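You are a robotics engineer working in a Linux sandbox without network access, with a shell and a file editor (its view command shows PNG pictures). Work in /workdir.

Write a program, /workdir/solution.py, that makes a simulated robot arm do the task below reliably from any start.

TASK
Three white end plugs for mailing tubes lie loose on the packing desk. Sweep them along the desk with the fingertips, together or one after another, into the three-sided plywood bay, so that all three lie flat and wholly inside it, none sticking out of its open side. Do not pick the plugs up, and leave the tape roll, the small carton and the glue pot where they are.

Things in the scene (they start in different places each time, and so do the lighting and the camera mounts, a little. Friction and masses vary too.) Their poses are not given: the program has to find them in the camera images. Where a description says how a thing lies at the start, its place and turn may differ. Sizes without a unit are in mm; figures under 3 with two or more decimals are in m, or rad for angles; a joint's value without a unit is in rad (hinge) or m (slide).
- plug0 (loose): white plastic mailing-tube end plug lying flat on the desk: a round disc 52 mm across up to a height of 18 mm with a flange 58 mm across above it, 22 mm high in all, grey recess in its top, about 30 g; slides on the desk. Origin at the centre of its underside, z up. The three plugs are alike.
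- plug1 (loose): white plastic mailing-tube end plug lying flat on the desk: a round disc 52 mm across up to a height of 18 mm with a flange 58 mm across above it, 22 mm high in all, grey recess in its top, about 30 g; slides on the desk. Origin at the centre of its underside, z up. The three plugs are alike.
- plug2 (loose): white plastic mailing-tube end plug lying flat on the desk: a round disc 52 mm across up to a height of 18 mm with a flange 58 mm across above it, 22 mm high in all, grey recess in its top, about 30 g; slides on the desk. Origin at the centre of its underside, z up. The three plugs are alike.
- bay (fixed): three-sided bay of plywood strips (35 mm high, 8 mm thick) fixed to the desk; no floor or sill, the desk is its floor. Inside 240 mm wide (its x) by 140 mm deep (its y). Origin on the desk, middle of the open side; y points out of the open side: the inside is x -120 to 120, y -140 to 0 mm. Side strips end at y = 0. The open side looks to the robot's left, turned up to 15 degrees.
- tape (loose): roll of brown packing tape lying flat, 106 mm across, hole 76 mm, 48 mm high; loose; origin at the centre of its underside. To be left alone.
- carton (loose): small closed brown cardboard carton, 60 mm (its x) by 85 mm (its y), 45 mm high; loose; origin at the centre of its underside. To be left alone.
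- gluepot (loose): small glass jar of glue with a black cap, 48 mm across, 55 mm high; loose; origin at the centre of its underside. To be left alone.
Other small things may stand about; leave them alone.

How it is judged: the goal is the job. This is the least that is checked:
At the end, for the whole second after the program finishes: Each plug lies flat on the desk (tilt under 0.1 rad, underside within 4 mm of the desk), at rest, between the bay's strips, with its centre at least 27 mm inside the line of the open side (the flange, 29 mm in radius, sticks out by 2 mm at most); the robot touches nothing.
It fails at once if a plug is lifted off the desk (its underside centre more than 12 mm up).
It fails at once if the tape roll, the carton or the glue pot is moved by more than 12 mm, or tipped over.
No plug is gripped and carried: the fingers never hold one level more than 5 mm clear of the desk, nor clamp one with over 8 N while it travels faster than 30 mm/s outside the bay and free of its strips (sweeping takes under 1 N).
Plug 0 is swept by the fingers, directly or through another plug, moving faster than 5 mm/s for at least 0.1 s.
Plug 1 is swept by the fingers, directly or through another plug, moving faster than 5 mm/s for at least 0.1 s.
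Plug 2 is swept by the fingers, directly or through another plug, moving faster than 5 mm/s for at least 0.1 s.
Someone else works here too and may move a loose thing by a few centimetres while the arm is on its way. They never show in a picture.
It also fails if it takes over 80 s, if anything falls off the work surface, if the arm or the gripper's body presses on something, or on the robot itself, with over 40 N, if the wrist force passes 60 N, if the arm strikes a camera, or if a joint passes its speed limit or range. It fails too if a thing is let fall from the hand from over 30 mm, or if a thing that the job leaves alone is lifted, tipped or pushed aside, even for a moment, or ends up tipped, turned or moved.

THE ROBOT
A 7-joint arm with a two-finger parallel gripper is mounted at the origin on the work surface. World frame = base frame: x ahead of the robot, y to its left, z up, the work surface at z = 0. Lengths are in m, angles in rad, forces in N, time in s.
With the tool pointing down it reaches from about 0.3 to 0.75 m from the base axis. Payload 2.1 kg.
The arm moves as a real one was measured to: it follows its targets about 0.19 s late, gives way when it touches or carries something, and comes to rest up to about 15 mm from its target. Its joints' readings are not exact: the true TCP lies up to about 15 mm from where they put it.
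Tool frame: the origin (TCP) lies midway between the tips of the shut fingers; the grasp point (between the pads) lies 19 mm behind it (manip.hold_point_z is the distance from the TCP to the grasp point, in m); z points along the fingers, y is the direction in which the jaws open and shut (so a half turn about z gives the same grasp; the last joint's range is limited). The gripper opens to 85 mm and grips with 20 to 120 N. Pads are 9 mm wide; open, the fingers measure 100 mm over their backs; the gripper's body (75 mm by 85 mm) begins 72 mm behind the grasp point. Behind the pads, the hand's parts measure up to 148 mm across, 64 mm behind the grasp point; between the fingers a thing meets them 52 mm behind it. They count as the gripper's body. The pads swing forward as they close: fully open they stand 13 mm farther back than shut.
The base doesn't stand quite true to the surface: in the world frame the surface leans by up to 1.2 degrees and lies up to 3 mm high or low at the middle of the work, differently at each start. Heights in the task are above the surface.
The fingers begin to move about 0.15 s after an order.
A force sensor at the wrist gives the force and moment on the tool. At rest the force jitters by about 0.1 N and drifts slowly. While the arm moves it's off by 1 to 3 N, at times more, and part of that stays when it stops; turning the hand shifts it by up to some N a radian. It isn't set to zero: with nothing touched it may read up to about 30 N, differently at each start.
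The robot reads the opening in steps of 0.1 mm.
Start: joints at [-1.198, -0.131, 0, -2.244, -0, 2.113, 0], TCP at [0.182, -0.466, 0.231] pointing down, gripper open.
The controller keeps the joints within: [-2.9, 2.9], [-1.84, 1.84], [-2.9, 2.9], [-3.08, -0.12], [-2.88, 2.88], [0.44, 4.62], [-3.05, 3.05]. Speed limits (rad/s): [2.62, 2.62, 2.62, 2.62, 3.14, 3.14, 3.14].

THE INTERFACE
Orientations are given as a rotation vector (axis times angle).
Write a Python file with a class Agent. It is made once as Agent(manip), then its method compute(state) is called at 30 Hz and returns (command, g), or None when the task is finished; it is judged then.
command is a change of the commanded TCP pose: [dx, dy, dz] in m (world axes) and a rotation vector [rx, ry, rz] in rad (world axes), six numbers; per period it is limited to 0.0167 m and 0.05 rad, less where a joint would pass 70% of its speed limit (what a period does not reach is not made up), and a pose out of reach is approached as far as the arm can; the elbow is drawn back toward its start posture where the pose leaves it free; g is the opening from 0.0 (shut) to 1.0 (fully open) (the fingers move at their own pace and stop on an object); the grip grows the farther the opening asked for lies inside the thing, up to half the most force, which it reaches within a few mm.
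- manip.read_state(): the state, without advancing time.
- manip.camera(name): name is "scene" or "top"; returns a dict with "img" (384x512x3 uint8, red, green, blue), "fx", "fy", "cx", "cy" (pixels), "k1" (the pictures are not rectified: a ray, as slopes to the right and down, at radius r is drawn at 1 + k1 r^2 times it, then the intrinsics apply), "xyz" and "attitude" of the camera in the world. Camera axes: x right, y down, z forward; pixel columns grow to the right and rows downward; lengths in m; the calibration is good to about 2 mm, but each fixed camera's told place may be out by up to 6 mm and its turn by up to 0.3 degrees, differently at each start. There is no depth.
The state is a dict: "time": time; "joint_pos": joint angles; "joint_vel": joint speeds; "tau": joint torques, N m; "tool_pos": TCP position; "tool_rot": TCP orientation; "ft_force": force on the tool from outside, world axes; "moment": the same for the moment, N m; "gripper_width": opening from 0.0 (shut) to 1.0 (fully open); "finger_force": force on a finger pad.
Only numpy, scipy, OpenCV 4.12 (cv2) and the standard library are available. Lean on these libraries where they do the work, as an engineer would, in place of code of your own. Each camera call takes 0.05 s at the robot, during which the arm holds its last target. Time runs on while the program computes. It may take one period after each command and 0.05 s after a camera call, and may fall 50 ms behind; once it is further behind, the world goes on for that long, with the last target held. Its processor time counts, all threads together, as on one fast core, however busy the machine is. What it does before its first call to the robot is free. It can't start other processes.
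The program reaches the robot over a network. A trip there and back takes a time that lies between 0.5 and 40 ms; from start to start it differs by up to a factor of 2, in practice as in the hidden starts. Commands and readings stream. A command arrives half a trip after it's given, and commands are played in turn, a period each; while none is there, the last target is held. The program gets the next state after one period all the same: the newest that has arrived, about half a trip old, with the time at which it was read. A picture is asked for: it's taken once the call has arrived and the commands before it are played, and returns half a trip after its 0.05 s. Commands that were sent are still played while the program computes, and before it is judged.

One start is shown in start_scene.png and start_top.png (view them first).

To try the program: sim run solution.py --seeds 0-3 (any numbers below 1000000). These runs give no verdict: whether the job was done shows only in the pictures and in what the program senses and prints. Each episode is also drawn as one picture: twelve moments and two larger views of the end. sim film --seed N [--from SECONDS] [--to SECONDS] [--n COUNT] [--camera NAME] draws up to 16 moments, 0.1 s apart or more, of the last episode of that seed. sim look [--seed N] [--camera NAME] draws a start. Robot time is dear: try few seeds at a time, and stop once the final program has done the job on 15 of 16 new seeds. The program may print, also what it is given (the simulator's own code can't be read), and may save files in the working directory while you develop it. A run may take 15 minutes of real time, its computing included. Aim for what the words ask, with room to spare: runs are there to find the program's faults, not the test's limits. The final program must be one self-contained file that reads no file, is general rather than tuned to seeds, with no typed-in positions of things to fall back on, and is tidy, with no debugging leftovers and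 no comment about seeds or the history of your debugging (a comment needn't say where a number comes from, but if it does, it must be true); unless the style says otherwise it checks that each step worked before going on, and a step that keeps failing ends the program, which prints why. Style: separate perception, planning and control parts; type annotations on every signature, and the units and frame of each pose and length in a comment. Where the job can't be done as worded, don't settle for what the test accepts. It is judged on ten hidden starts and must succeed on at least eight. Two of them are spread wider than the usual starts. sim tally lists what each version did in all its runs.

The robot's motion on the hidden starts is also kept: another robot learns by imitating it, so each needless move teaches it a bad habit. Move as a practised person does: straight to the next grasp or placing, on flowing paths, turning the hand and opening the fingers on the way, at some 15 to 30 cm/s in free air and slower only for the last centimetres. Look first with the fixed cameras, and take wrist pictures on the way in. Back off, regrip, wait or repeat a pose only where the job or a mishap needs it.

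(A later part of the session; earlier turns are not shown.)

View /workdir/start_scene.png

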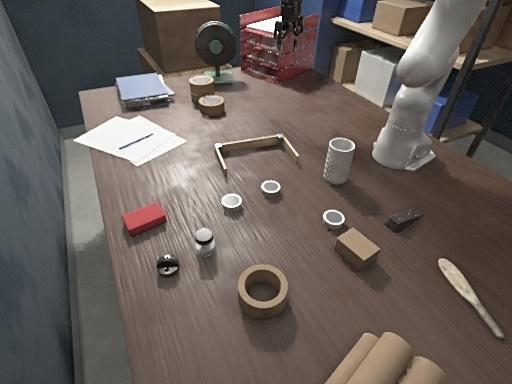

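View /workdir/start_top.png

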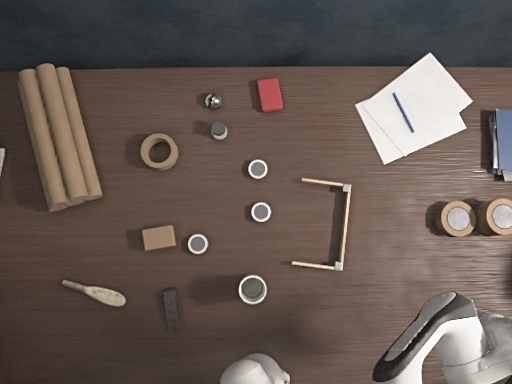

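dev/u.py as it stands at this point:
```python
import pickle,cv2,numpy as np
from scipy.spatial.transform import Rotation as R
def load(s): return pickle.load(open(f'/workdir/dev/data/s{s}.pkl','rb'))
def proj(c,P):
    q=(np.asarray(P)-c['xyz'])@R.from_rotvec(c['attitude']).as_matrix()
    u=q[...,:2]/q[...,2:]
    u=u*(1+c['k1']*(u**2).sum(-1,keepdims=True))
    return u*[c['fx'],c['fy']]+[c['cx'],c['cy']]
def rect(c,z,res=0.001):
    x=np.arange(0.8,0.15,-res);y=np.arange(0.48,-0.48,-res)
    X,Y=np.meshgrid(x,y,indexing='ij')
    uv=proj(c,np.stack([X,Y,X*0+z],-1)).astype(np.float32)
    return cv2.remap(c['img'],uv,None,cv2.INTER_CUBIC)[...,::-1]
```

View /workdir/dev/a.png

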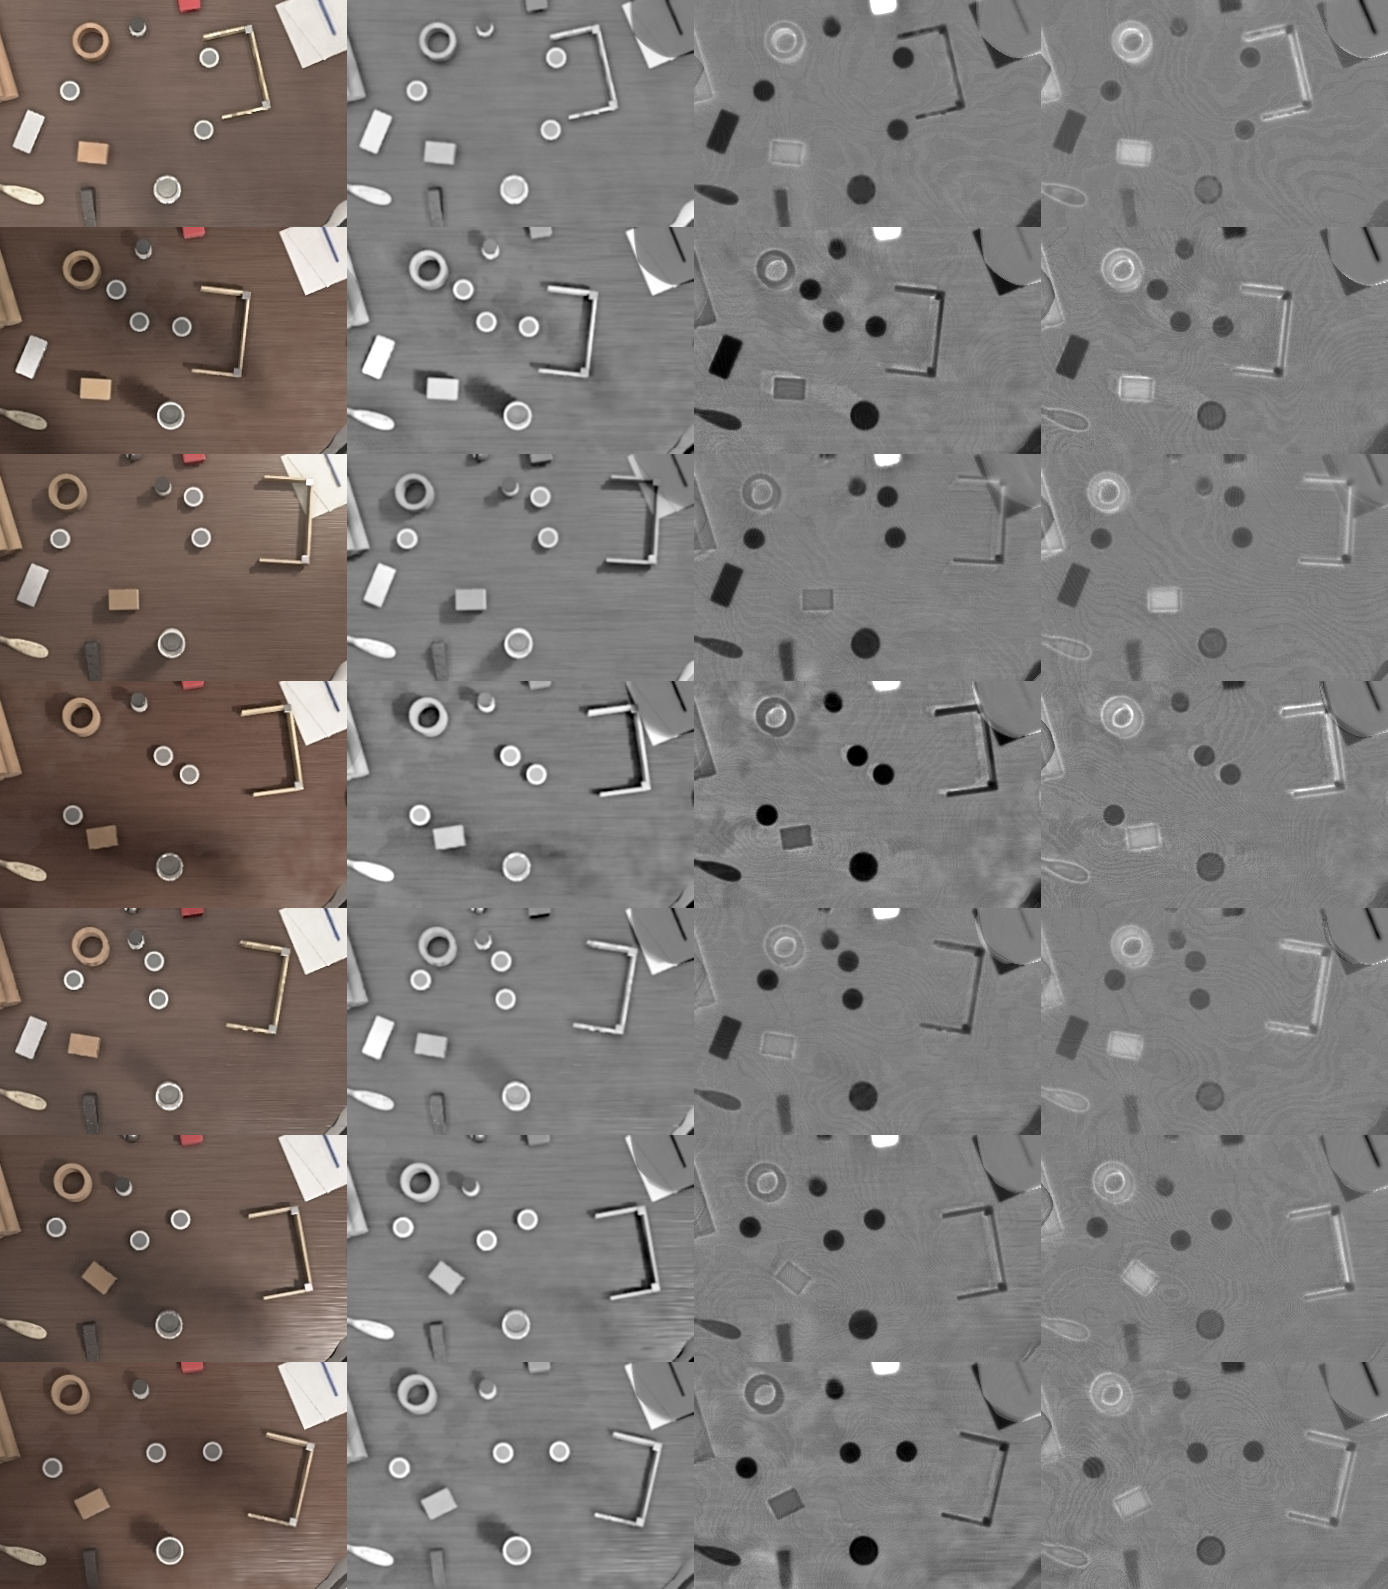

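```bash
cd /workdir/dev; cat > p_head.py <<'E'
"""Sweep three mailing-tube end plugs into a three-sided bay with the fingertips.

The half-open fingers form a notch that keeps a round plug centred, so each plug is
steered along a smooth curve to its own place in the bay, one plug after another.

Frames and units (m, rad, s and N throughout, unless a comment says px):
  world  the robot's base frame.
  desk   world x and y, with h the height above the (slightly leaning) desk in place of z.
  bay    origin in the middle of the open side, y pointing out of it.
  hand   origin at the TCP, x ahead (the way it pushes), y along the jaws, z up.
A "pose" is [x, y, h, heading] of the TCP in the desk frame; heading is the way it pushes.
"""
from __future__ import annotations

import itertools
from collections import deque
from dataclasses import dataclass, field, replace
from typing import Any, Callable, Generator, Iterator

import cv2
import numpy as np
from scipy.optimize import least_squares, linear_sum_assignment, minimize
from scipy.spatial.transform import Rotation

cv2.setNumThreads(1)

Array = np.ndarray
State = dict[str, Any]

# Sizes of the things, m.
PLUG_COUNT = 3
PLUG_RADIUS = 0.029
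PLUG_RECESS_RADIUS = 0.0215
PLUG_HEIGHT = 0.022
BAY_HALF_WIDTH = 0.120
BAY_DEPTH = 0.140
BAY_HEIGHT = 0.035
STRIP_THICKNESS = 0.008

# The part of the desk that is mapped: corners in desk x, y and cell size, m.
MAP_LOW = np.array([0.13, -0.58])
MAP_HIGH = np.array([0.84, 0.55])
CELL = 0.0025
MAP_SHAPE = tuple(int(n) for n in np.round((MAP_HIGH - MAP_LOW) / CELL))


class Failure(Exception):
    """The job cannot go on; the message says why."""


def unit(angle: Array | float) -> Array:
    """Unit vectors (..., 2) at the given angles (rad)."""
    return np.stack([np.cos(angle), np.sin(angle)], axis=-1)


def turn(angle: float) -> Array:
    """Matrix of a turn in the plane (rad)."""
    return np.array([[np.cos(angle), -np.sin(angle)], [np.sin(angle), np.cos(angle)]])


def grid(low: Array, shape: tuple[int, ...], step: float = CELL) -> Array:
    """Points (rows, columns, 2) from the corner `low`: x down the rows, y along them (m)."""
    return (np.moveaxis(np.indices(shape), 0, -1) * step + low).astype(np.float32)


MAP_POINTS = grid(MAP_LOW, MAP_SHAPE)  # desk x, y of every cell, m


@dataclass(frozen=True)
class Bay:
    origin: Array  # desk x, y, m
    angle: float   # of the bay's x axis in the desk frame, rad

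    def to_desk(self, points: Array) -> Array:
        """Bay frame to desk frame, (..., 2), m."""
        return points @ turn(self.angle).T + self.origin

    def to_bay(self, points: Array) -> Array:
        """Desk frame to bay frame, (..., 2), m."""
        return (points - self.origin) @ turn(self.angle)

    def strip_distance(self, points: Array) -> Array:
        """Distance (m, negative inside) from points (bay frame, m) to the nearest strip."""
        half = STRIP_THICKNESS / 2
        across, out = np.abs(points[..., 0]), points[..., 1]
        side = np.hypot(across - BAY_HALF_WIDTH - half, out - np.clip(out, -BAY_DEPTH - half, -half))
        back = np.hypot(np.maximum(across - BAY_HALF_WIDTH - half, 0), out + BAY_DEPTH + half)
        return np.minimum(side, back) - half


@dataclass
class Obstacle:
    """A thing to be left alone."""
    outline: Array             # convex footprint (n, 2), desk x, y, m
    height: float              # m
    looks: dict[str, Array]    # per camera, its picture resampled on the plane of its top
    corner: Array              # desk x, y of the first cell of those pictures, m


@dataclass
class Layout:
    """What is believed to lie on the desk."""
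    bay: Bay
    plugs: Array               # centres (3, 2), desk x, y, m
    obstacles: list[Obstacle]
E
cat > p_perc.py <<'E'


# ======================================================================================
# Perception
# ======================================================================================

PLUG_MATCH = 0.72      # least correlation that counts as a plug
TALLEST = 0.16         # m; obstacle heights are searched up to here


@dataclass(frozen=True)
class Camera:
    """A fixed camera, and the desk plane under it."""
    position: Array    # world, m
    axes: Array        # columns: the camera's axes in the world
    focal: Array       # px
    centre: Array      # px
    k1: float
    plane: Array = field(default_factory=lambda: np.zeros(3))  # desk at world z = plane . (1, x, y)

    @staticmethod
    def from_shot(shot: dict[str, Any]) -> Camera:
        return Camera(np.asarray(shot["xyz"], float), Rotation.from_rotvec(shot["attitude"]).as_matrix(),
                      np.array([shot["fx"], shot["fy"]]), np.array([shot["cx"], shot["cy"]]), shot["k1"])

    def project(self, points: Array) -> Array:
        """World points (..., 3), m, to pixels (..., 2)."""
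        seen = (points - self.position) @ self.axes
        slope = seen[..., :2] / seen[..., 2:]
        squared = slope[..., :1] ** 2 + slope[..., 1:] ** 2
        return slope * (1 + self.k1 * squared) * self.focal + self.centre

    def pixels(self, xy: Array, height: Array | float) -> Array:
        """Pixels of the points at desk x, y (..., 2) and `height` (m)."""
        z = height + self.plane[0] + xy @ self.plane[1:]
        return self.project(np.concatenate([xy, z[..., None]], axis=-1))

    def resample(self, image: Array, xy: Array, height: float) -> Array:
        """The image's values at desk points (rows, columns, 2) at `height` (m)."""
        return cv2.remap(image, self.pixels(xy, height).astype(np.float32), None, cv2.INTER_LINEAR,
                         borderMode=cv2.BORDER_REPLICATE)


def best_match(scores: Array) -> tuple[Array, float]:
    """Sub-cell (row, column) and value of the highest score."""
    row, column = np.unravel_index(np.argmax(scores), scores.shape)
    peak = np.array([row, column], float)
    for axis, (line, at) in enumerate(((scores[:, column], row), (scores[row], column))):
        if 0 < at < len(line) - 1:
            before, middle, after = line[at - 1:at + 2]
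            peak[axis] += 0.5 * (before - after) / min(before - 2 * middle + after, -1e-9)
    return peak, float(scores[row, column])


def disc(radius: float, cells: int, step: float = CELL) -> Array:
    """A soft-edged disc of `radius` (m) in a square reaching `cells` cells from its centre."""
    distance = np.linalg.norm(grid(np.full(2, -cells * step), (2 * cells + 1,) * 2, step), axis=-1)
    return np.clip((radius - distance) / (1.5 * step) + 0.5, 0, 1).astype(np.float32)


class PlugFinder:
    """Finds plugs in one camera by their white ring around a grey recess."""
    REACH = 13  # template half size, cells

    def __init__(self, camera: Camera) -> None:
        self.pixels = camera.pixels(MAP_POINTS, PLUG_HEIGHT).astype(np.float32)
        self.template = disc(PLUG_RADIUS, self.REACH) - 0.6 * disc(PLUG_RECESS_RADIUS, self.REACH)

    def find(self, image: Array) -> list[tuple[Array, float]]:
        """Centres (desk x, y, m) and match scores of up to three plugs, best first."""
        view = cv2.remap(image, self.pixels, None, cv2.INTER_LINEAR)
        scores = cv2.matchTemplate(view[..., 2].astype(np.float32), self.template, cv2.TM_CCOEFF_NORMED)
        found = []
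        while len(found) < PLUG_COUNT + 2:
            cell, score = best_match(scores)
            if score < PLUG_MATCH:
                break
            found.append((MAP_LOW + (cell + self.REACH) * CELL, score))
            cv2.circle(scores, (round(cell[1]), round(cell[0])), int(1.5 * PLUG_RADIUS / CELL), 0, -1)
        return found


def search_bay(camera: Camera, image: Array) -> Bay:
    """Rough bay pose: the best match of its three strips to thin plywood-coloured lines."""
    step = 0.004
    shape = tuple(int(n) for n in (MAP_HIGH - MAP_LOW) / step)
    view = camera.resample(image, grid(MAP_LOW, shape, step), BAY_HEIGHT).astype(np.float32)
    yellow = view[..., 1] - view[..., 2]
    lines = np.minimum(cv2.morphologyEx(yellow, cv2.MORPH_TOPHAT, np.ones((7, 7), np.uint8)), 20)
    corner = np.array([-0.19, -0.20])  # of the template, from the bay's origin, desk axes, m
    points = grid(corner, (95, 66), step)
    best_score, best = 0.0, None
    for angle in np.radians(np.arange(-30, 31, 3)):
        bay = Bay(np.zeros(2), angle)
        template = np.clip(1 - bay.strip_distance(bay.to_bay(points)) / step, 0, 1).astype(np.float32)
        cell, score = best_match(cv2.matchTemplate(lines, template, cv2.TM_CCOEFF_NORMED))
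        if score > best_score:
            best_score, best = score, Bay(MAP_LOW + cell * step - corner, angle)
    if best_score < 0.35:
        raise Failure("the bay was not found in the top picture")
    return best


def refine_bay(camera: Camera, image: Array, guess: Bay) -> Bay:
    """Fit the edges of the strips' bright tops, chiefly those that stand out against the desk."""
    along = np.linspace(0, 1, 24)[:, None]
    middle = BAY_HALF_WIDTH + STRIP_THICKNESS / 2
    back = -BAY_DEPTH - STRIP_THICKNESS / 2
    lines = [((-middle, -0.005), (-middle, -0.12), (1, 0)), ((middle, -0.005), (middle, -0.12), (1, 0)),
             ((-0.1, back), (0.1, back), (0, 1))]
    centres = np.vstack([np.array(a) * (1 - along) + np.array(b) * along for a, b, _ in lines] * 2)
    normals = np.repeat([np.array(n) * side for side in (1, -1) for _, _, n in lines], len(along), axis=0)
    faces_away = np.sum(normals * (centres - guess.to_bay(camera.position[:2])), axis=1) > 0
    weights = np.where(faces_away, 1.0, 0.3)
    probes = np.stack([centres + normals * (STRIP_THICKNESS / 2 + d) for d in (-0.002, 0.002)])
    brightness = cv2.GaussianBlur(image[..., 1].astype(np.float32), (0, 0), 0.6)

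    def moved(change: Array) -> Bay:
        return Bay(guess.origin + change[:2], guess.angle + change[2] / BAY_DEPTH)

    def misfit(change: Array) -> float:
        inner, outer = camera.resample(brightness, moved(change).to_desk(probes), BAY_HEIGHT)
        return -float(weights @ np.clip(inner - outer, -40, 120))

    reach = np.arange(-0.024, 0.025, 0.003)
    start = np.zeros(3)
    for axis in (0, 1, 0):
        start = min((np.where(np.arange(3) == axis, r, start) for r in reach), key=misfit)
    simplex = start + np.vstack([np.zeros(3), 0.002 * np.eye(3)])
    return moved(minimize(misfit, start, method="Nelder-Mead",
                          options={"initial_simplex": simplex, "xatol": 2e-4, "fatol": 5.0}).x)


def register(cameras: dict[str, Camera], marks: dict[str, Array], heights: Array) -> dict[str, Camera]:
    """Adjust the desk plane and the told camera poses until both cameras agree.

    `marks` holds, per camera, the same landmarks (n, 2) in desk x, y; they lie at `heights` (m).
    """
    seen = {name: cameras[name].pixels(marks[name], heights) for name in cameras}
    middle = marks["top"].mean(axis=0)
    spread = np.concatenate([[0.003, 0.012, 0.012]] + [[0.0035] * 3 + [0.003] * 3] * len(cameras))  # m, rad

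    def adjusted(values: Array) -> dict[str, Camera]:
        plane = np.array([values[0] - values[1:3] @ middle, *values[1:3]])
        return {name: replace(camera, plane=plane, position=camera.position + change[:3],
                              axes=Rotation.from_rotvec(change[3:]).as_matrix() @ camera.axes)
                for (name, camera), change in zip(cameras.items(), values[3:len(spread)].reshape(-1, 6))}

    def misfit(values: Array) -> Array:
        points = marks["top"] + values[len(spread):].reshape(-1, 2)
        errors = [(camera.pixels(points, heights) - seen[name]).ravel() / 0.3
                  for name, camera in adjusted(values).items()]
        return np.concatenate(errors + [values[:len(spread)] / spread])

    fit = least_squares(misfit, np.zeros(len(spread) + marks["top"].size), x_scale=0.003,
                        loss="soft_l1", f_scale=2.0, max_nfev=6)
    return adjusted(fit.x)


def edge_strength(view: Array) -> Array:
    """Gradient magnitude of a picture's logarithm, over all colours."""
    level = np.log(view.astype(np.float32) + 20)
    return np.hypot(cv2.Sobel(level, -1, 1, 0), cv2.Sobel(level, -1, 0, 1)).sum(axis=-1)
E
cat > t1.py <<'E'
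from u import *
import time
exec(open('p_head.py').read().replace('from __future__ import annotations','')+open('p_perc.py').read().replace('-> Camera:','-> "Camera":'))
np.set_printoptions(precision=1,suppress=True,linewidth=200)
outs=[]
for s in range(16):
    d=load(s); t=time.process_time()
    cams={n:Camera.from_shot(d[n]) for n in('top','scene')}
    f={n:PlugFinder(cams[n]).find(d[n]['img']) for n in cams}
    t1=time.process_time()
    b0=search_bay(cams['top'],d['top']['img']); t2=time.process_time()
    b={n:refine_bay(cams[n],d[n]['img'],b0) for n in cams};t3=time.process_time()
    C=np.array([[-.124,0],[.124,0],[-.124,-.144],[.124,-.144]])
    P=np.array([p for p,_ in f['top'][:3]]);Q=np.array([min((q for q,_ in f['scene']),key=lambda q:np.linalg.norm(q-p)) for p in P])
    marks={'top':np.vstack([P,b['top'].to_desk(C)]),'scene':np.vstack([Q,b['scene'].to_desk(C)])}
    c2=register(cams,marks,np.array([.022]*3+[.035]*4));t4=time.process_time()
    f2={n:PlugFinder(c2[n]).find(d[n]['img']) for n in cams}
    b2={n:refine_bay(c2[n],d[n]['img'],b0) for n in cams}
    P2=np.array([p for p,_ in f2['top'][:3]]);Q2=np.array([min((q for q,_ in f2['scene']),key=lambda q:np.linalg.norm(q-p)) for p in P2])
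    print(s,[[round(x,2) for _,x in f[n]] for n in f],b0.origin*1e3,round(np.degrees(b0.angle)),(b['top'].origin-b0.origin)*1e3,np.degrees(c2['top'].plane[1:]),np.diff([t,t1,t2,t3,t4])*1e3)
    print('   ',(marks['scene']-marks['top']).ravel()*1e3,'\n   ',(Q2-P2).ravel()*1e3,(b2['scene'].to_desk(C)-b2['top'].to_desk(C)).ravel()*1e3, P.ravel()*1e3)
    for n in cams:
        G=grid(b2[n].origin-[.16,.19],(320,230),.001); v=c2[n].resample(d[n]['img'],G,.035)[...,::-1].copy()
        v[np.abs(b2[n].strip_distance(b2[n].to_bay(G)))<.0005]=(255,0,0); outs.append(v)
cv2.imwrite('a.png',np.vstack([np.hstack(outs[i*8:i*8+8]) for i in range(4)]))
E
OMP_NUM_THREADS=1 python3 t1.py
```

View /workdir/dev/a.png

```text
0 [[0.97, 0.97, 0.95], [0.96, 0.94, 0.93]] [ 543.  -216.7] -12 [ 1.9 -1.2] [-0.   0.1] [30.4 34.  16.3 15.4]
    [-15.5  -8.6 -13.9  -7.9 -13.2  -7.7 -10.7  -3.6 -10.3  -2.2  -9.9  -3.8  -9.5  -2.4] 
    [-1.6 -2.2 -2.  -2.7 -3.3 -3.9] [1.1 3.2 1.4 4.1 1.7 3.  1.9 4. ] [447.6 255.  441.7  70.4 594.8 148.6]
1 [[0.97, 0.95, 0.95], [0.97, 0.96, 0.92]] [ 586.9 -113.4] 12 [ 0.3 -1.8] [-0.1  0.1] [28.4 30.6 11.4 15.4]
    [ 8.6 -4.6  8.8 -6.7  9.1 -1.1  8.5 -0.4  8.7 -0.9  8.2 -0.4  8.3 -1. ] 
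    [-0.9 -2.   0.4 -1.6  0.6  1.3] [0.1 0.5 0.1 0.5 0.1 0.5 0.1 0.5] [ 431.9  -89.6  549.1  311.6  648.  -106.1]
2 [[0.95, 0.94, 0.94], [0.95, 0.93, 0.92]] [597.8 -96.2] -12 [ 0.4 -0.8] [-0.2  0.7] [27.1 31.7 11.8 14.7]
    [-8.1  6.1 -6.   7.4 -7.3  5.5 -4.3 16.7 -4.1 18.  -3.6 16.5 -3.3 17.8] 
    [-1.9 -1.3 -1.1 -1.  -0.6 -0.2] [-1.3  0.3 -1.5 -0.3 -1.7  0.4 -1.9 -0.3] [609.  115.1 466.9  81.1 529.  156.4]
3 [[0.96, 0.95, 0.94], [0.97, 0.94, 0.77]] [ 574.7 -281.5] 3 [ 2.2 -0.7] [0.5 0.3] [23.4 27.9 11.8 14.1]
    [ 2.5  8.2  0.7  6.3  0.5  5.5  3.3 13.   3.5  8.   0.5 12.9  0.6  7.9] 
    [-0.5 -0.8 -0.6 -0.1  0.8  0.6] [ 1.5  0.6  1.6 -2.1 -0.   0.6  0.1 -2.1] [514.2  39.5 574.3 265.7 679.4 -46. ]
4 [[0.96, 0.95, 0.93], [0.95, 0.95, 0.93]] [ 521.9 -195. ] -12 [-0.  -0.7] [ 0.1 -0.5] [24.2 29.2 12.3 16.5]
    [ -0.3  -2.4  -0.5  -4.8  -0.9   0.3  -0.3 -10.7   0.1  -8.7   0.9 -10.9   1.3  -9. ] 
    [-0.1  0.3 -0.3 -0.1 -0.2  1. ] [0.2 0.5 0.2 0.6 0.2 0.5 0.2 0.5] [538.1 126.9 498.6  -5.4 559.2 296.5]
5 [[0.97, 0.96, 0.95], [0.97, 0.93, 0.92]] [511.8 -66.5] -6 [ 2.3 -0.2] [-0.1  0.6] [21.8 26.9 12.8 14.1]
    [ 1.6 -2.2  3.9 -1.4  2.1 -2.8  4.8 -1.   5.1  1.2  6.2 -1.2  6.4  1.1] 
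    [-0.1 -0.1 -0.4 -0.3 -0.6 -0.1] [-0.1 -0.5 -0.   0.5  0.4 -0.6  0.5  0.4] [633.2 172.3 521.9 -24.3 536.3 102.8]
6 [[0.97, 0.97, 0.95], [0.95, 0.92, 0.91]] [ 626.1 -260.7] -3 [-0.1 -0.5] [-0.1 -0. ] [23.9 28.8 11.7 14.5]
    [5.  1.1 4.4 2.  6.3 3.  5.1 1.6 5.1 1.8 5.2 1.6 5.2 1.8] 
    [-0.3 -0.   0.9  0.7 -0.2 -0.8] [-0.  -0.5 -0.  -0.1  0.1 -0.5  0.2 -0.2] [570.4 -82.1 567.2 340.6 692.9 -58.9]
7 [[0.97, 0.96, 0.93], [0.97, 0.97, 0.96]] [520.9 -52.3] -9 [-1.6  0.5] [0.1 0.6] [23.8 30.3 12.2 14.9]
    [-3.2  4.6 -4.3  2.3 -4.4  0.8 -2.7  7.6 -2.9  5.9 -3.7  7.7 -3.9  6. ] 
    [-0.2 -0.5 -0.2 -1.5  0.1 -0.6] [ 0.2 -0.9  0.2 -1.4 -0.1 -0.9 -0.1 -1.4] [468.  -60.3 421.5 147.3 606.2  96.7]
8 [[0.96, 0.95, 0.92], [0.96, 0.95, 0.93]] [608.6 -76.6] 9 [1.1 0.1] [ 0.1 -0.2] [24.  28.8 11.6 14.5]
    [3.6 3.2 4.  2.4 3.3 2.4 3.7 1.9 3.9 0.7 3.  1.8 3.2 0.6] 
    [ 0.  -0.5 -0.1  0.2 -0.   0.9] [ 0.2  0.6  0.3 -0.2 -0.2  0.5 -0.1 -0.2] [624.2  95.4 411.  153.  533.8 -46.2]
9 [[0.96, 0.96, 0.92], [0.97, 0.82, 0.79]] [ 598.3 -218.9] 9 [ 3.8 -1. ] [-0.1  0.1] [27.3 30.  12.6 15.5]
    [-8.8  3.2 -9.   2.1 -8.5  4.  -9.   4.2 -9.   4.2 -9.   4.2 -9.   4.2] 
    [ 0.3 -0.6  0.5  0.9  0.2 -0.6] [-0.  -0.4 -0.  -0.4 -0.  -0.4 -0.  -0.4] [540.6 -47.  419.2 302.5 596.4  31.2]
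10 [[0.95, 0.95, 0.95], [0.98, 0.95, 0.94]] [ 566.8 -274.4] -9 [ 1.3 -1.3] [0.  0.3] [22.3 29.3 14.6 14.8]
    [ 0.1  2.   0.4  2.9 -1.4  1.4  2.9  5.9  2.6  4.1  1.9  6.   1.6  4.3] 
    [-0.7 -0.6 -0.6 -1.   0.4  0.8] [ 0.9  0.7  0.4 -2.3 -0.8  1.  -1.3 -1.9] [ 417.2 -106.1  622.8  136.4  511.1  248.2]
11 [[0.97, 0.96, 0.95], [0.94, 0.93]] [ 444.1 -278.7] -15 [-1.6 -0.4] [-0.  -0.7] [22.3 29.5 13.2 15.4]
    [  8.8   2.3 -67.2 239.9   9.2   2.2   6.2  -2.5   5.6  -4.8   4.8  -2.2   4.3  -4.5] 
    [-75.7 237.6   0.4  -0.4   0.2  -0.9] [ 1.5  1.3  1.  -0.8  0.3  1.6 -0.2 -0.5] [422.3 149.4 498.3 -88.2 450.1 286.4]
12 [[0.97, 0.97, 0.93], [0.96, 0.94, 0.94]] [ 590.8 -175.8] -9 [ 2.4 -2.3] [-0.3  1.2] [20.4 28.9 11.5 14. ]
    [ 0.6 -0.8  0.4 -1.4 -0.9 -3.   1.4 13.2  1.5 13.7  1.7 13.1  1.8 13.6] 
    [-1.2 -4.9 -0.3 -4.3  1.2  1.4] [-0.9 -0.8 -0.6  0.9  0.1 -1.   0.4  0.7] [605.  300.1 547.7  45.5 661.5  58.7]
13 [[0.96, 0.94, 0.92], [0.95, 0.94, 0.89]] [641. -44.] -6 [3.2 0.3] [-0.1  0.1] [24.6 29.  12.3 12.5]
    [-9.4 -3.4 -8.9 -3.3 -9.5 -3.5 -9.1 -1.3 -8.9  0.5 -8.1 -1.4 -7.9  0.3] 
    [-0.2 -0.9 -0.1 -0.7  0.  -0.8] [-0.4 -0.1 -0.4  0.3 -0.2 -0.1 -0.1  0.3] [559.4 220.5 525.9  86.3 428.7 113.7]
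14 [[0.98, 0.98, 0.96], [0.92, 0.83, 0.73]] [ 451.3 -245.2] 12 [3.1 0.1] [-0. -0.] [23.6 28.1 12.6 14.1]
    [2.4 0.8 4.4 1.3 4.9 0.9 2.4 4.  2.6 2.8 1.7 3.8 1.9 2.7] 
    [  0.3   0.1   0.5  -0.2 -61.7 122.4] [ 0.6  0.1  0.7 -0.2  0.5  0.1  0.5 -0.2] [567.4 -20.3 504.9 102.1 544.1 352.7]
15 [[0.96, 0.95, 0.94], [0.97, 0.97, 0.94]] [ 481. -246.] -12 [ 2.8 -0.9] [0.  0.6] [23.  26.3 15.1 12.6]
    [ 2.4  7.1  1.2  2.4 -0.6 -4.   3.6 18.7  3.2 16.8  2.5 19.   2.1 17.1] 
    [ 1.4 -0.8  0.7 -1.  -0.5 -1.2] [ 1.1 -0.2  0.9 -1.2  0.6 -0.1  0.3 -1.1] [ 552.8 -116.1  548.6   53.1  503.5  363.4]
```

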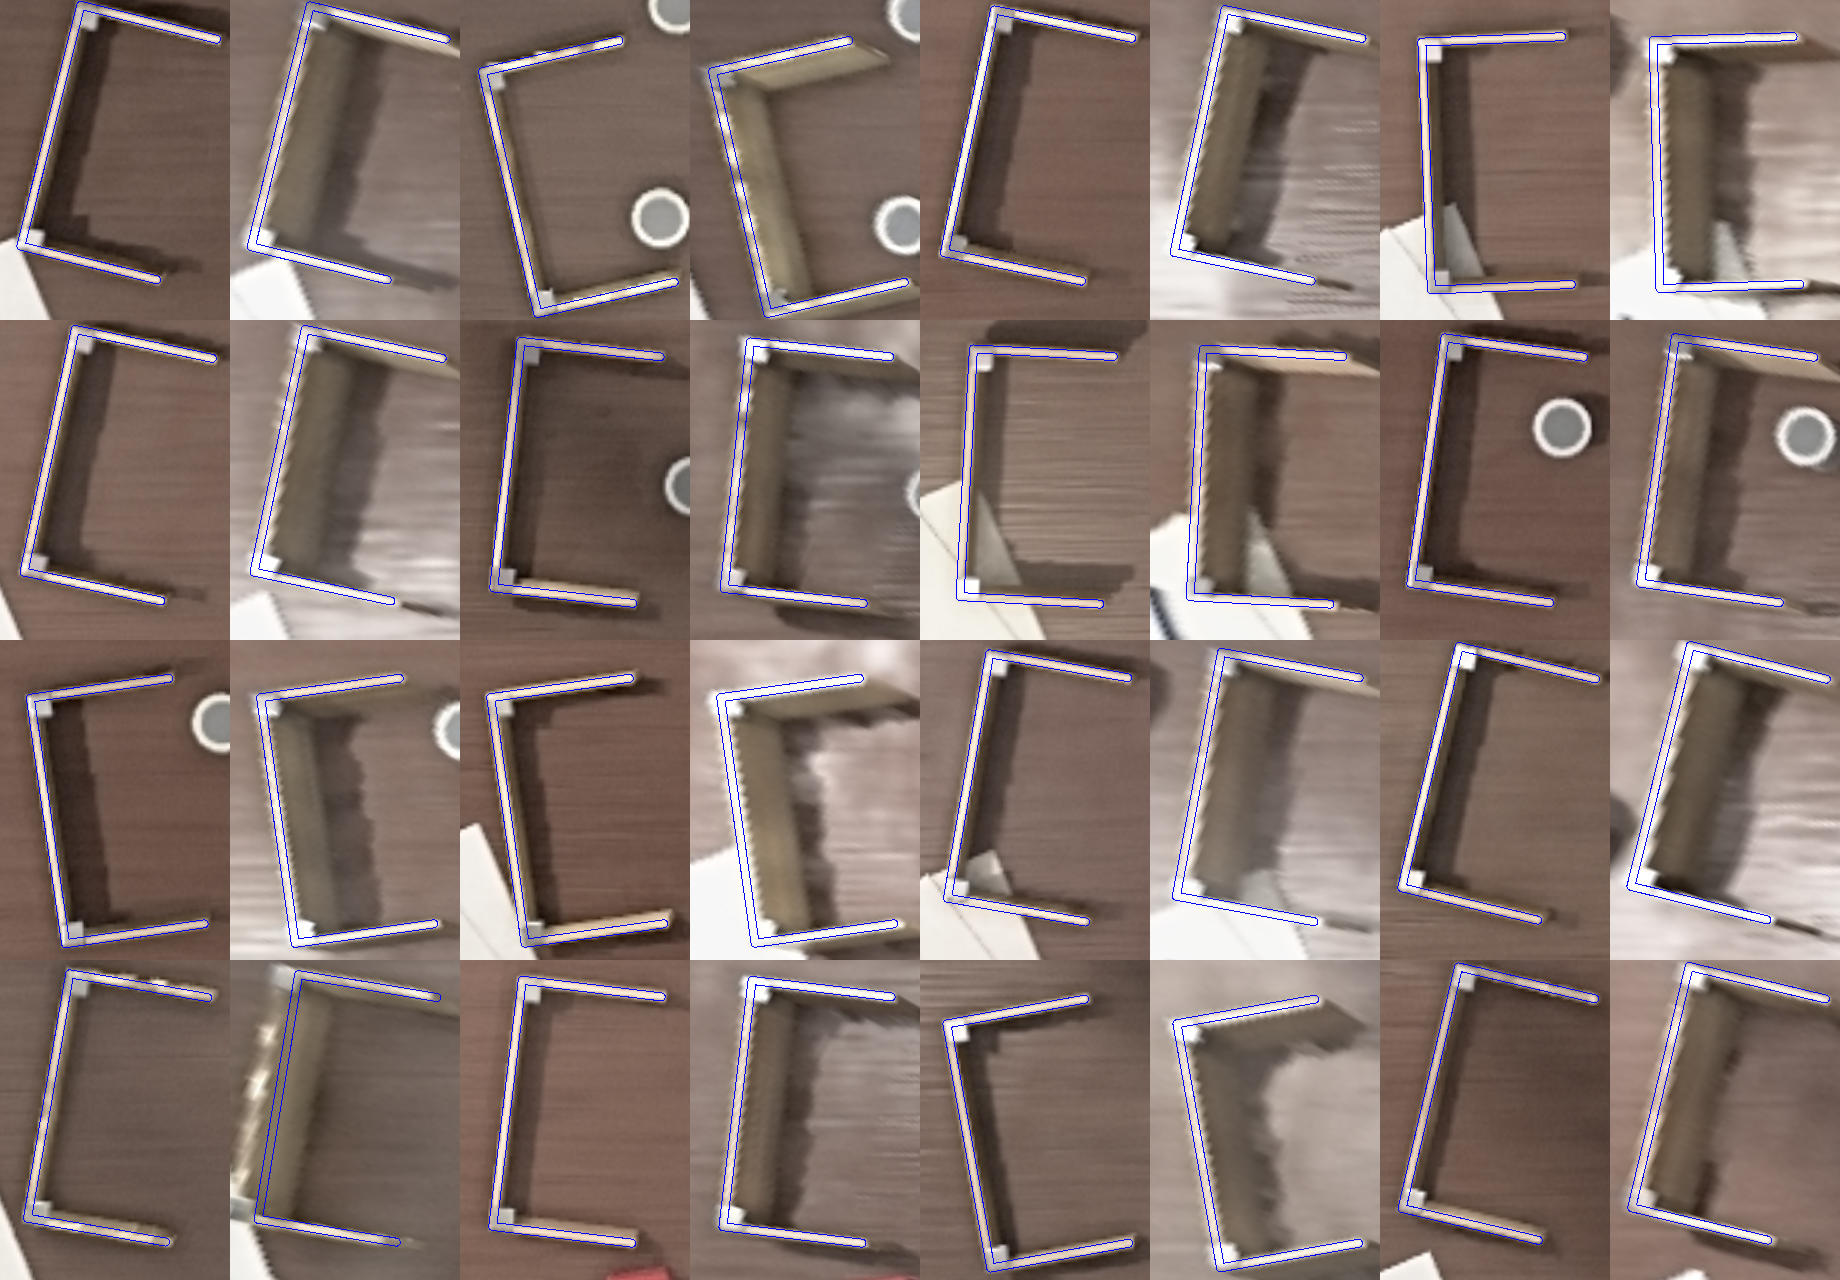

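```bash
cd /workdir/dev; python3 - <<'E'
from u import *
cv2.imwrite('a.png',np.vstack([np.hstack([cv2.resize(load(s)['scene']['img'][90:310,130:400,::-1],None,fx=3,fy=3,interpolation=cv2.INTER_CUBIC) for s in r]) for r in((12,11),(14,9))]))
E
```

View /workdir/dev/a.png

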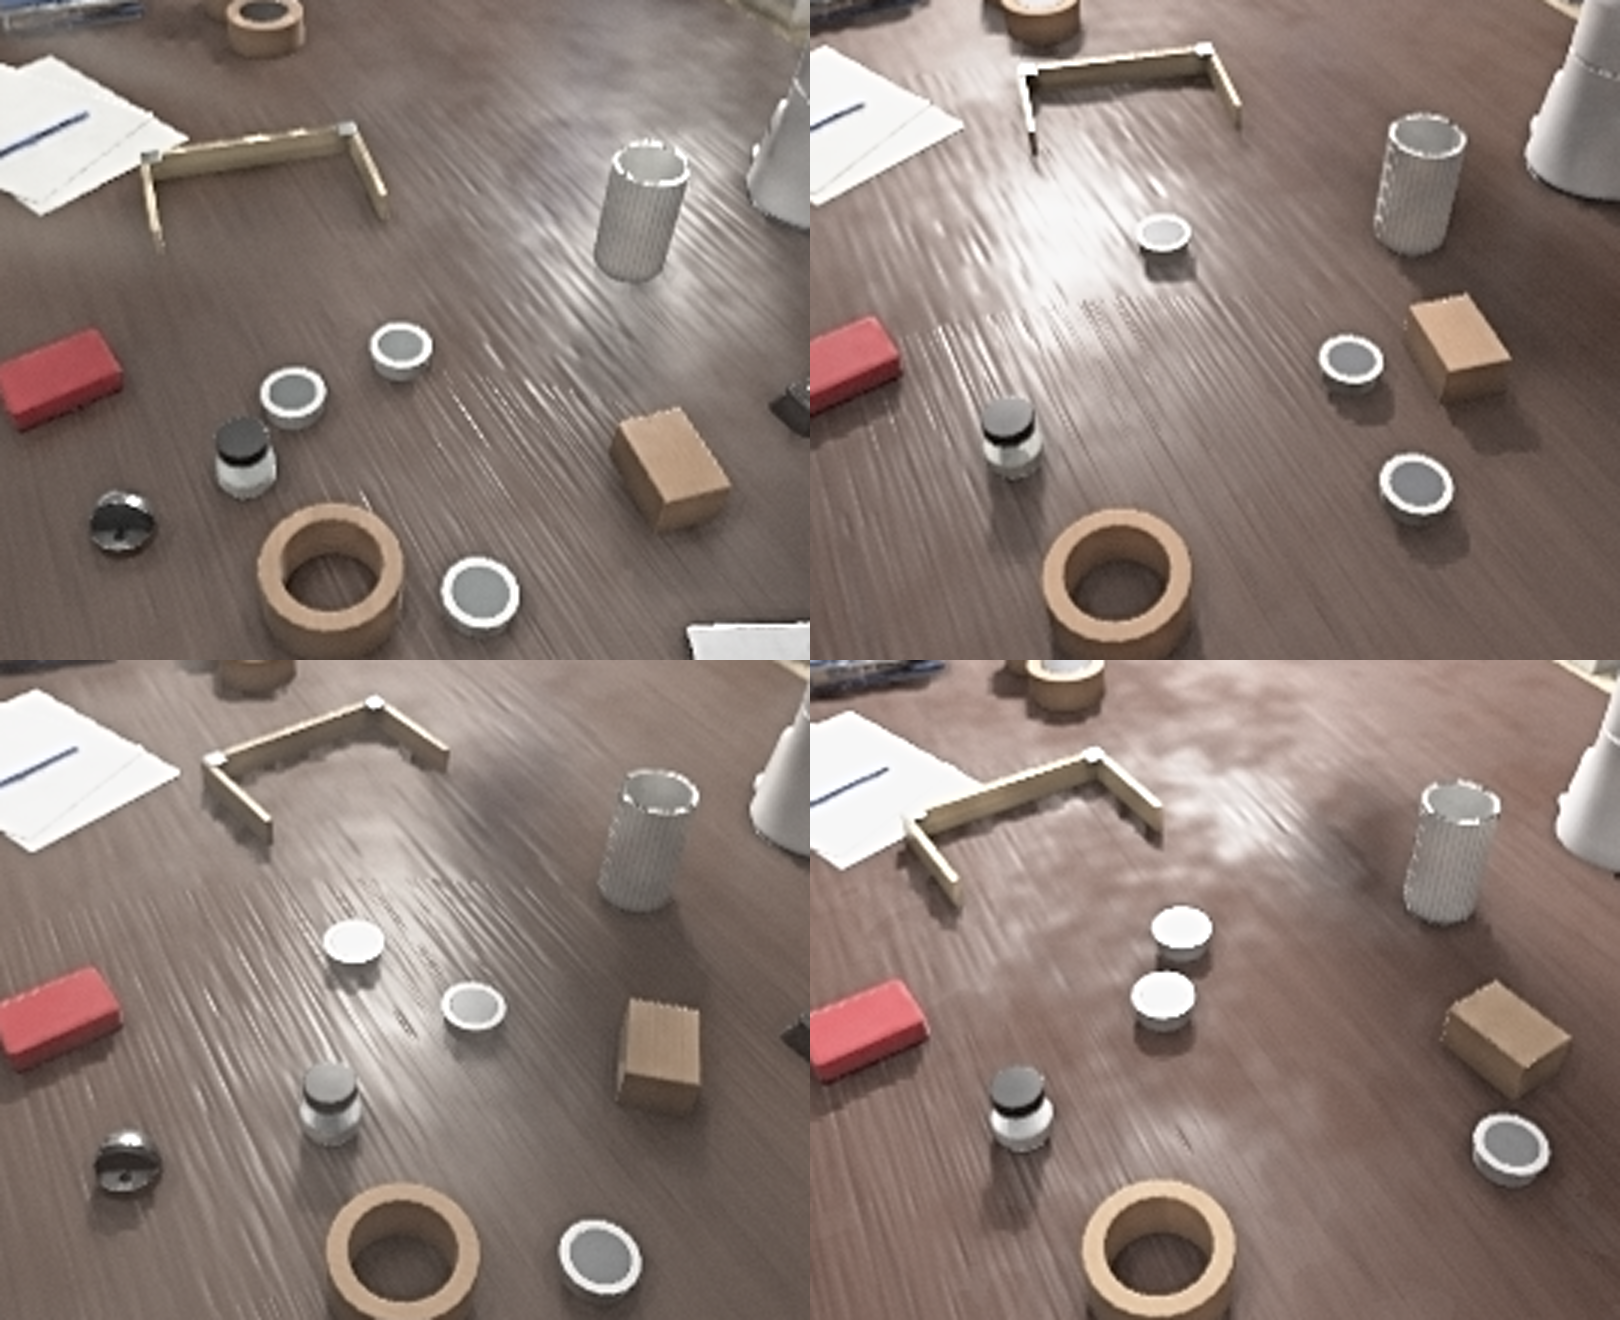

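```bash
cd /workdir/dev; cat > t2.py <<'E'
from u import *
exec(open('p_head.py').read().replace('from __future__ import annotations','')+open('p_perc.py').read().replace('-> Camera:','-> "Camera":'))
np.set_printoptions(precision=0,suppress=True,linewidth=200)
for s in (12,15,2,0):
    d=load(s);cams={n:Camera.from_shot(d[n]) for n in('top','scene')}
    b=refine_bay(cams['top'],d['top']['img'],search_bay(cams['top'],d['top']['img']))
    G=np.stack(np.meshgrid(np.linspace(-.09,.09,30),-.144+np.arange(-30,46,3)*1e-3,indexing='ij'),-1)
    print(s,cams['scene'].resample(d['scene']['img'][...,1].astype(np.float32),b.to_desk(G),.035).mean(0), b.to_bay(refine_bay(cams['scene'],d['scene']['img'],b).origin)*1e3)
print(np.arange(-30,46,3))
E
python3 t2.py
```

```text
12 [116. 113. 108. 105. 111. 127. 151. 172. 182. 170. 143. 121. 114. 115. 117. 118. 118. 116. 113. 108. 103.  99.  97.  94.  90.  83.] [-0. -7.]
15 [135. 135. 135. 135. 135. 135. 135. 135. 134. 133. 133. 132. 134. 145. 166. 191. 210. 213. 183. 134.  97.  85.  86.  89.  91.  92.] [-0. 18.]
2 [168. 169. 169. 169. 169. 168. 166. 164. 161. 159. 157. 155. 159. 179. 210. 237. 244. 209. 140.  97.  92.  94.  97.  98.  97.  93.] [-7. 16.]
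0 [118. 117. 115. 113. 115. 127. 155. 186. 213. 221. 195. 146. 108.  97.  98. 101. 102. 103. 103. 102. 102. 101.  98.  93.  89.  85.] [-10.  -5.]
[-30 -27 -24 -21 -18 -15 -12  -9  -6  -3   0   3   6   9  12  15  18  21  24  27  30  33  36  39  42  45]
```

```bash
cd /workdir/dev; cat > t2.py <<'E'
from u import *
exec(open('p_head.py').read().replace('from __future__ import annotations','')+open('p_perc.py').read().replace('-> Camera:','-> "Camera":').replace("    simplex = start","    print(start*1e3,np.array([misfit(np.array([start[0],r,0])) for r in reach]))\n    simplex = start"))
np.set_printoptions(precision=0,suppress=True,linewidth=200)
for s in (12,):
    d=load(s);cams={n:Camera.from_shot(d[n]) for n in('top','scene')}
    b0=search_bay(cams['top'],d['top']['img'])
    b=refine_bay(cams['top'],d['top']['img'],b0)
    for g in b0,b: print(np.degrees(g.angle),g.origin*1e3,refine_bay(cams['scene'],d['scene']['img'],g).origin*1e3)
E
python3 t2.py
```

```text
[ 3. -3.  0.] [ -486.  -911. -1363. -1734. -2095. -2763. -4348. -6246. -5842. -4223. -3553. -3195. -2961. -2874. -2834. -2495. -2047.]
[3. 9. 0.] [  281.  -170.  -806. -1574. -2294. -2809. -3023. -3038. -3079. -3268. -3536. -3698. -3673. -3471. -3142. -2705. -2219.]
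-9.0 [ 591. -176.] [ 595. -165.]
[-0. -3.  0.] [ -351.  -782. -1381. -2132. -2918. -3583. -3965. -3970. -3742. -3545. -3453. -3452. -3271. -2941. -2471. -1947. -1392.]
-9.554347513783055 [ 593. -178.] [ 592. -185.]
```

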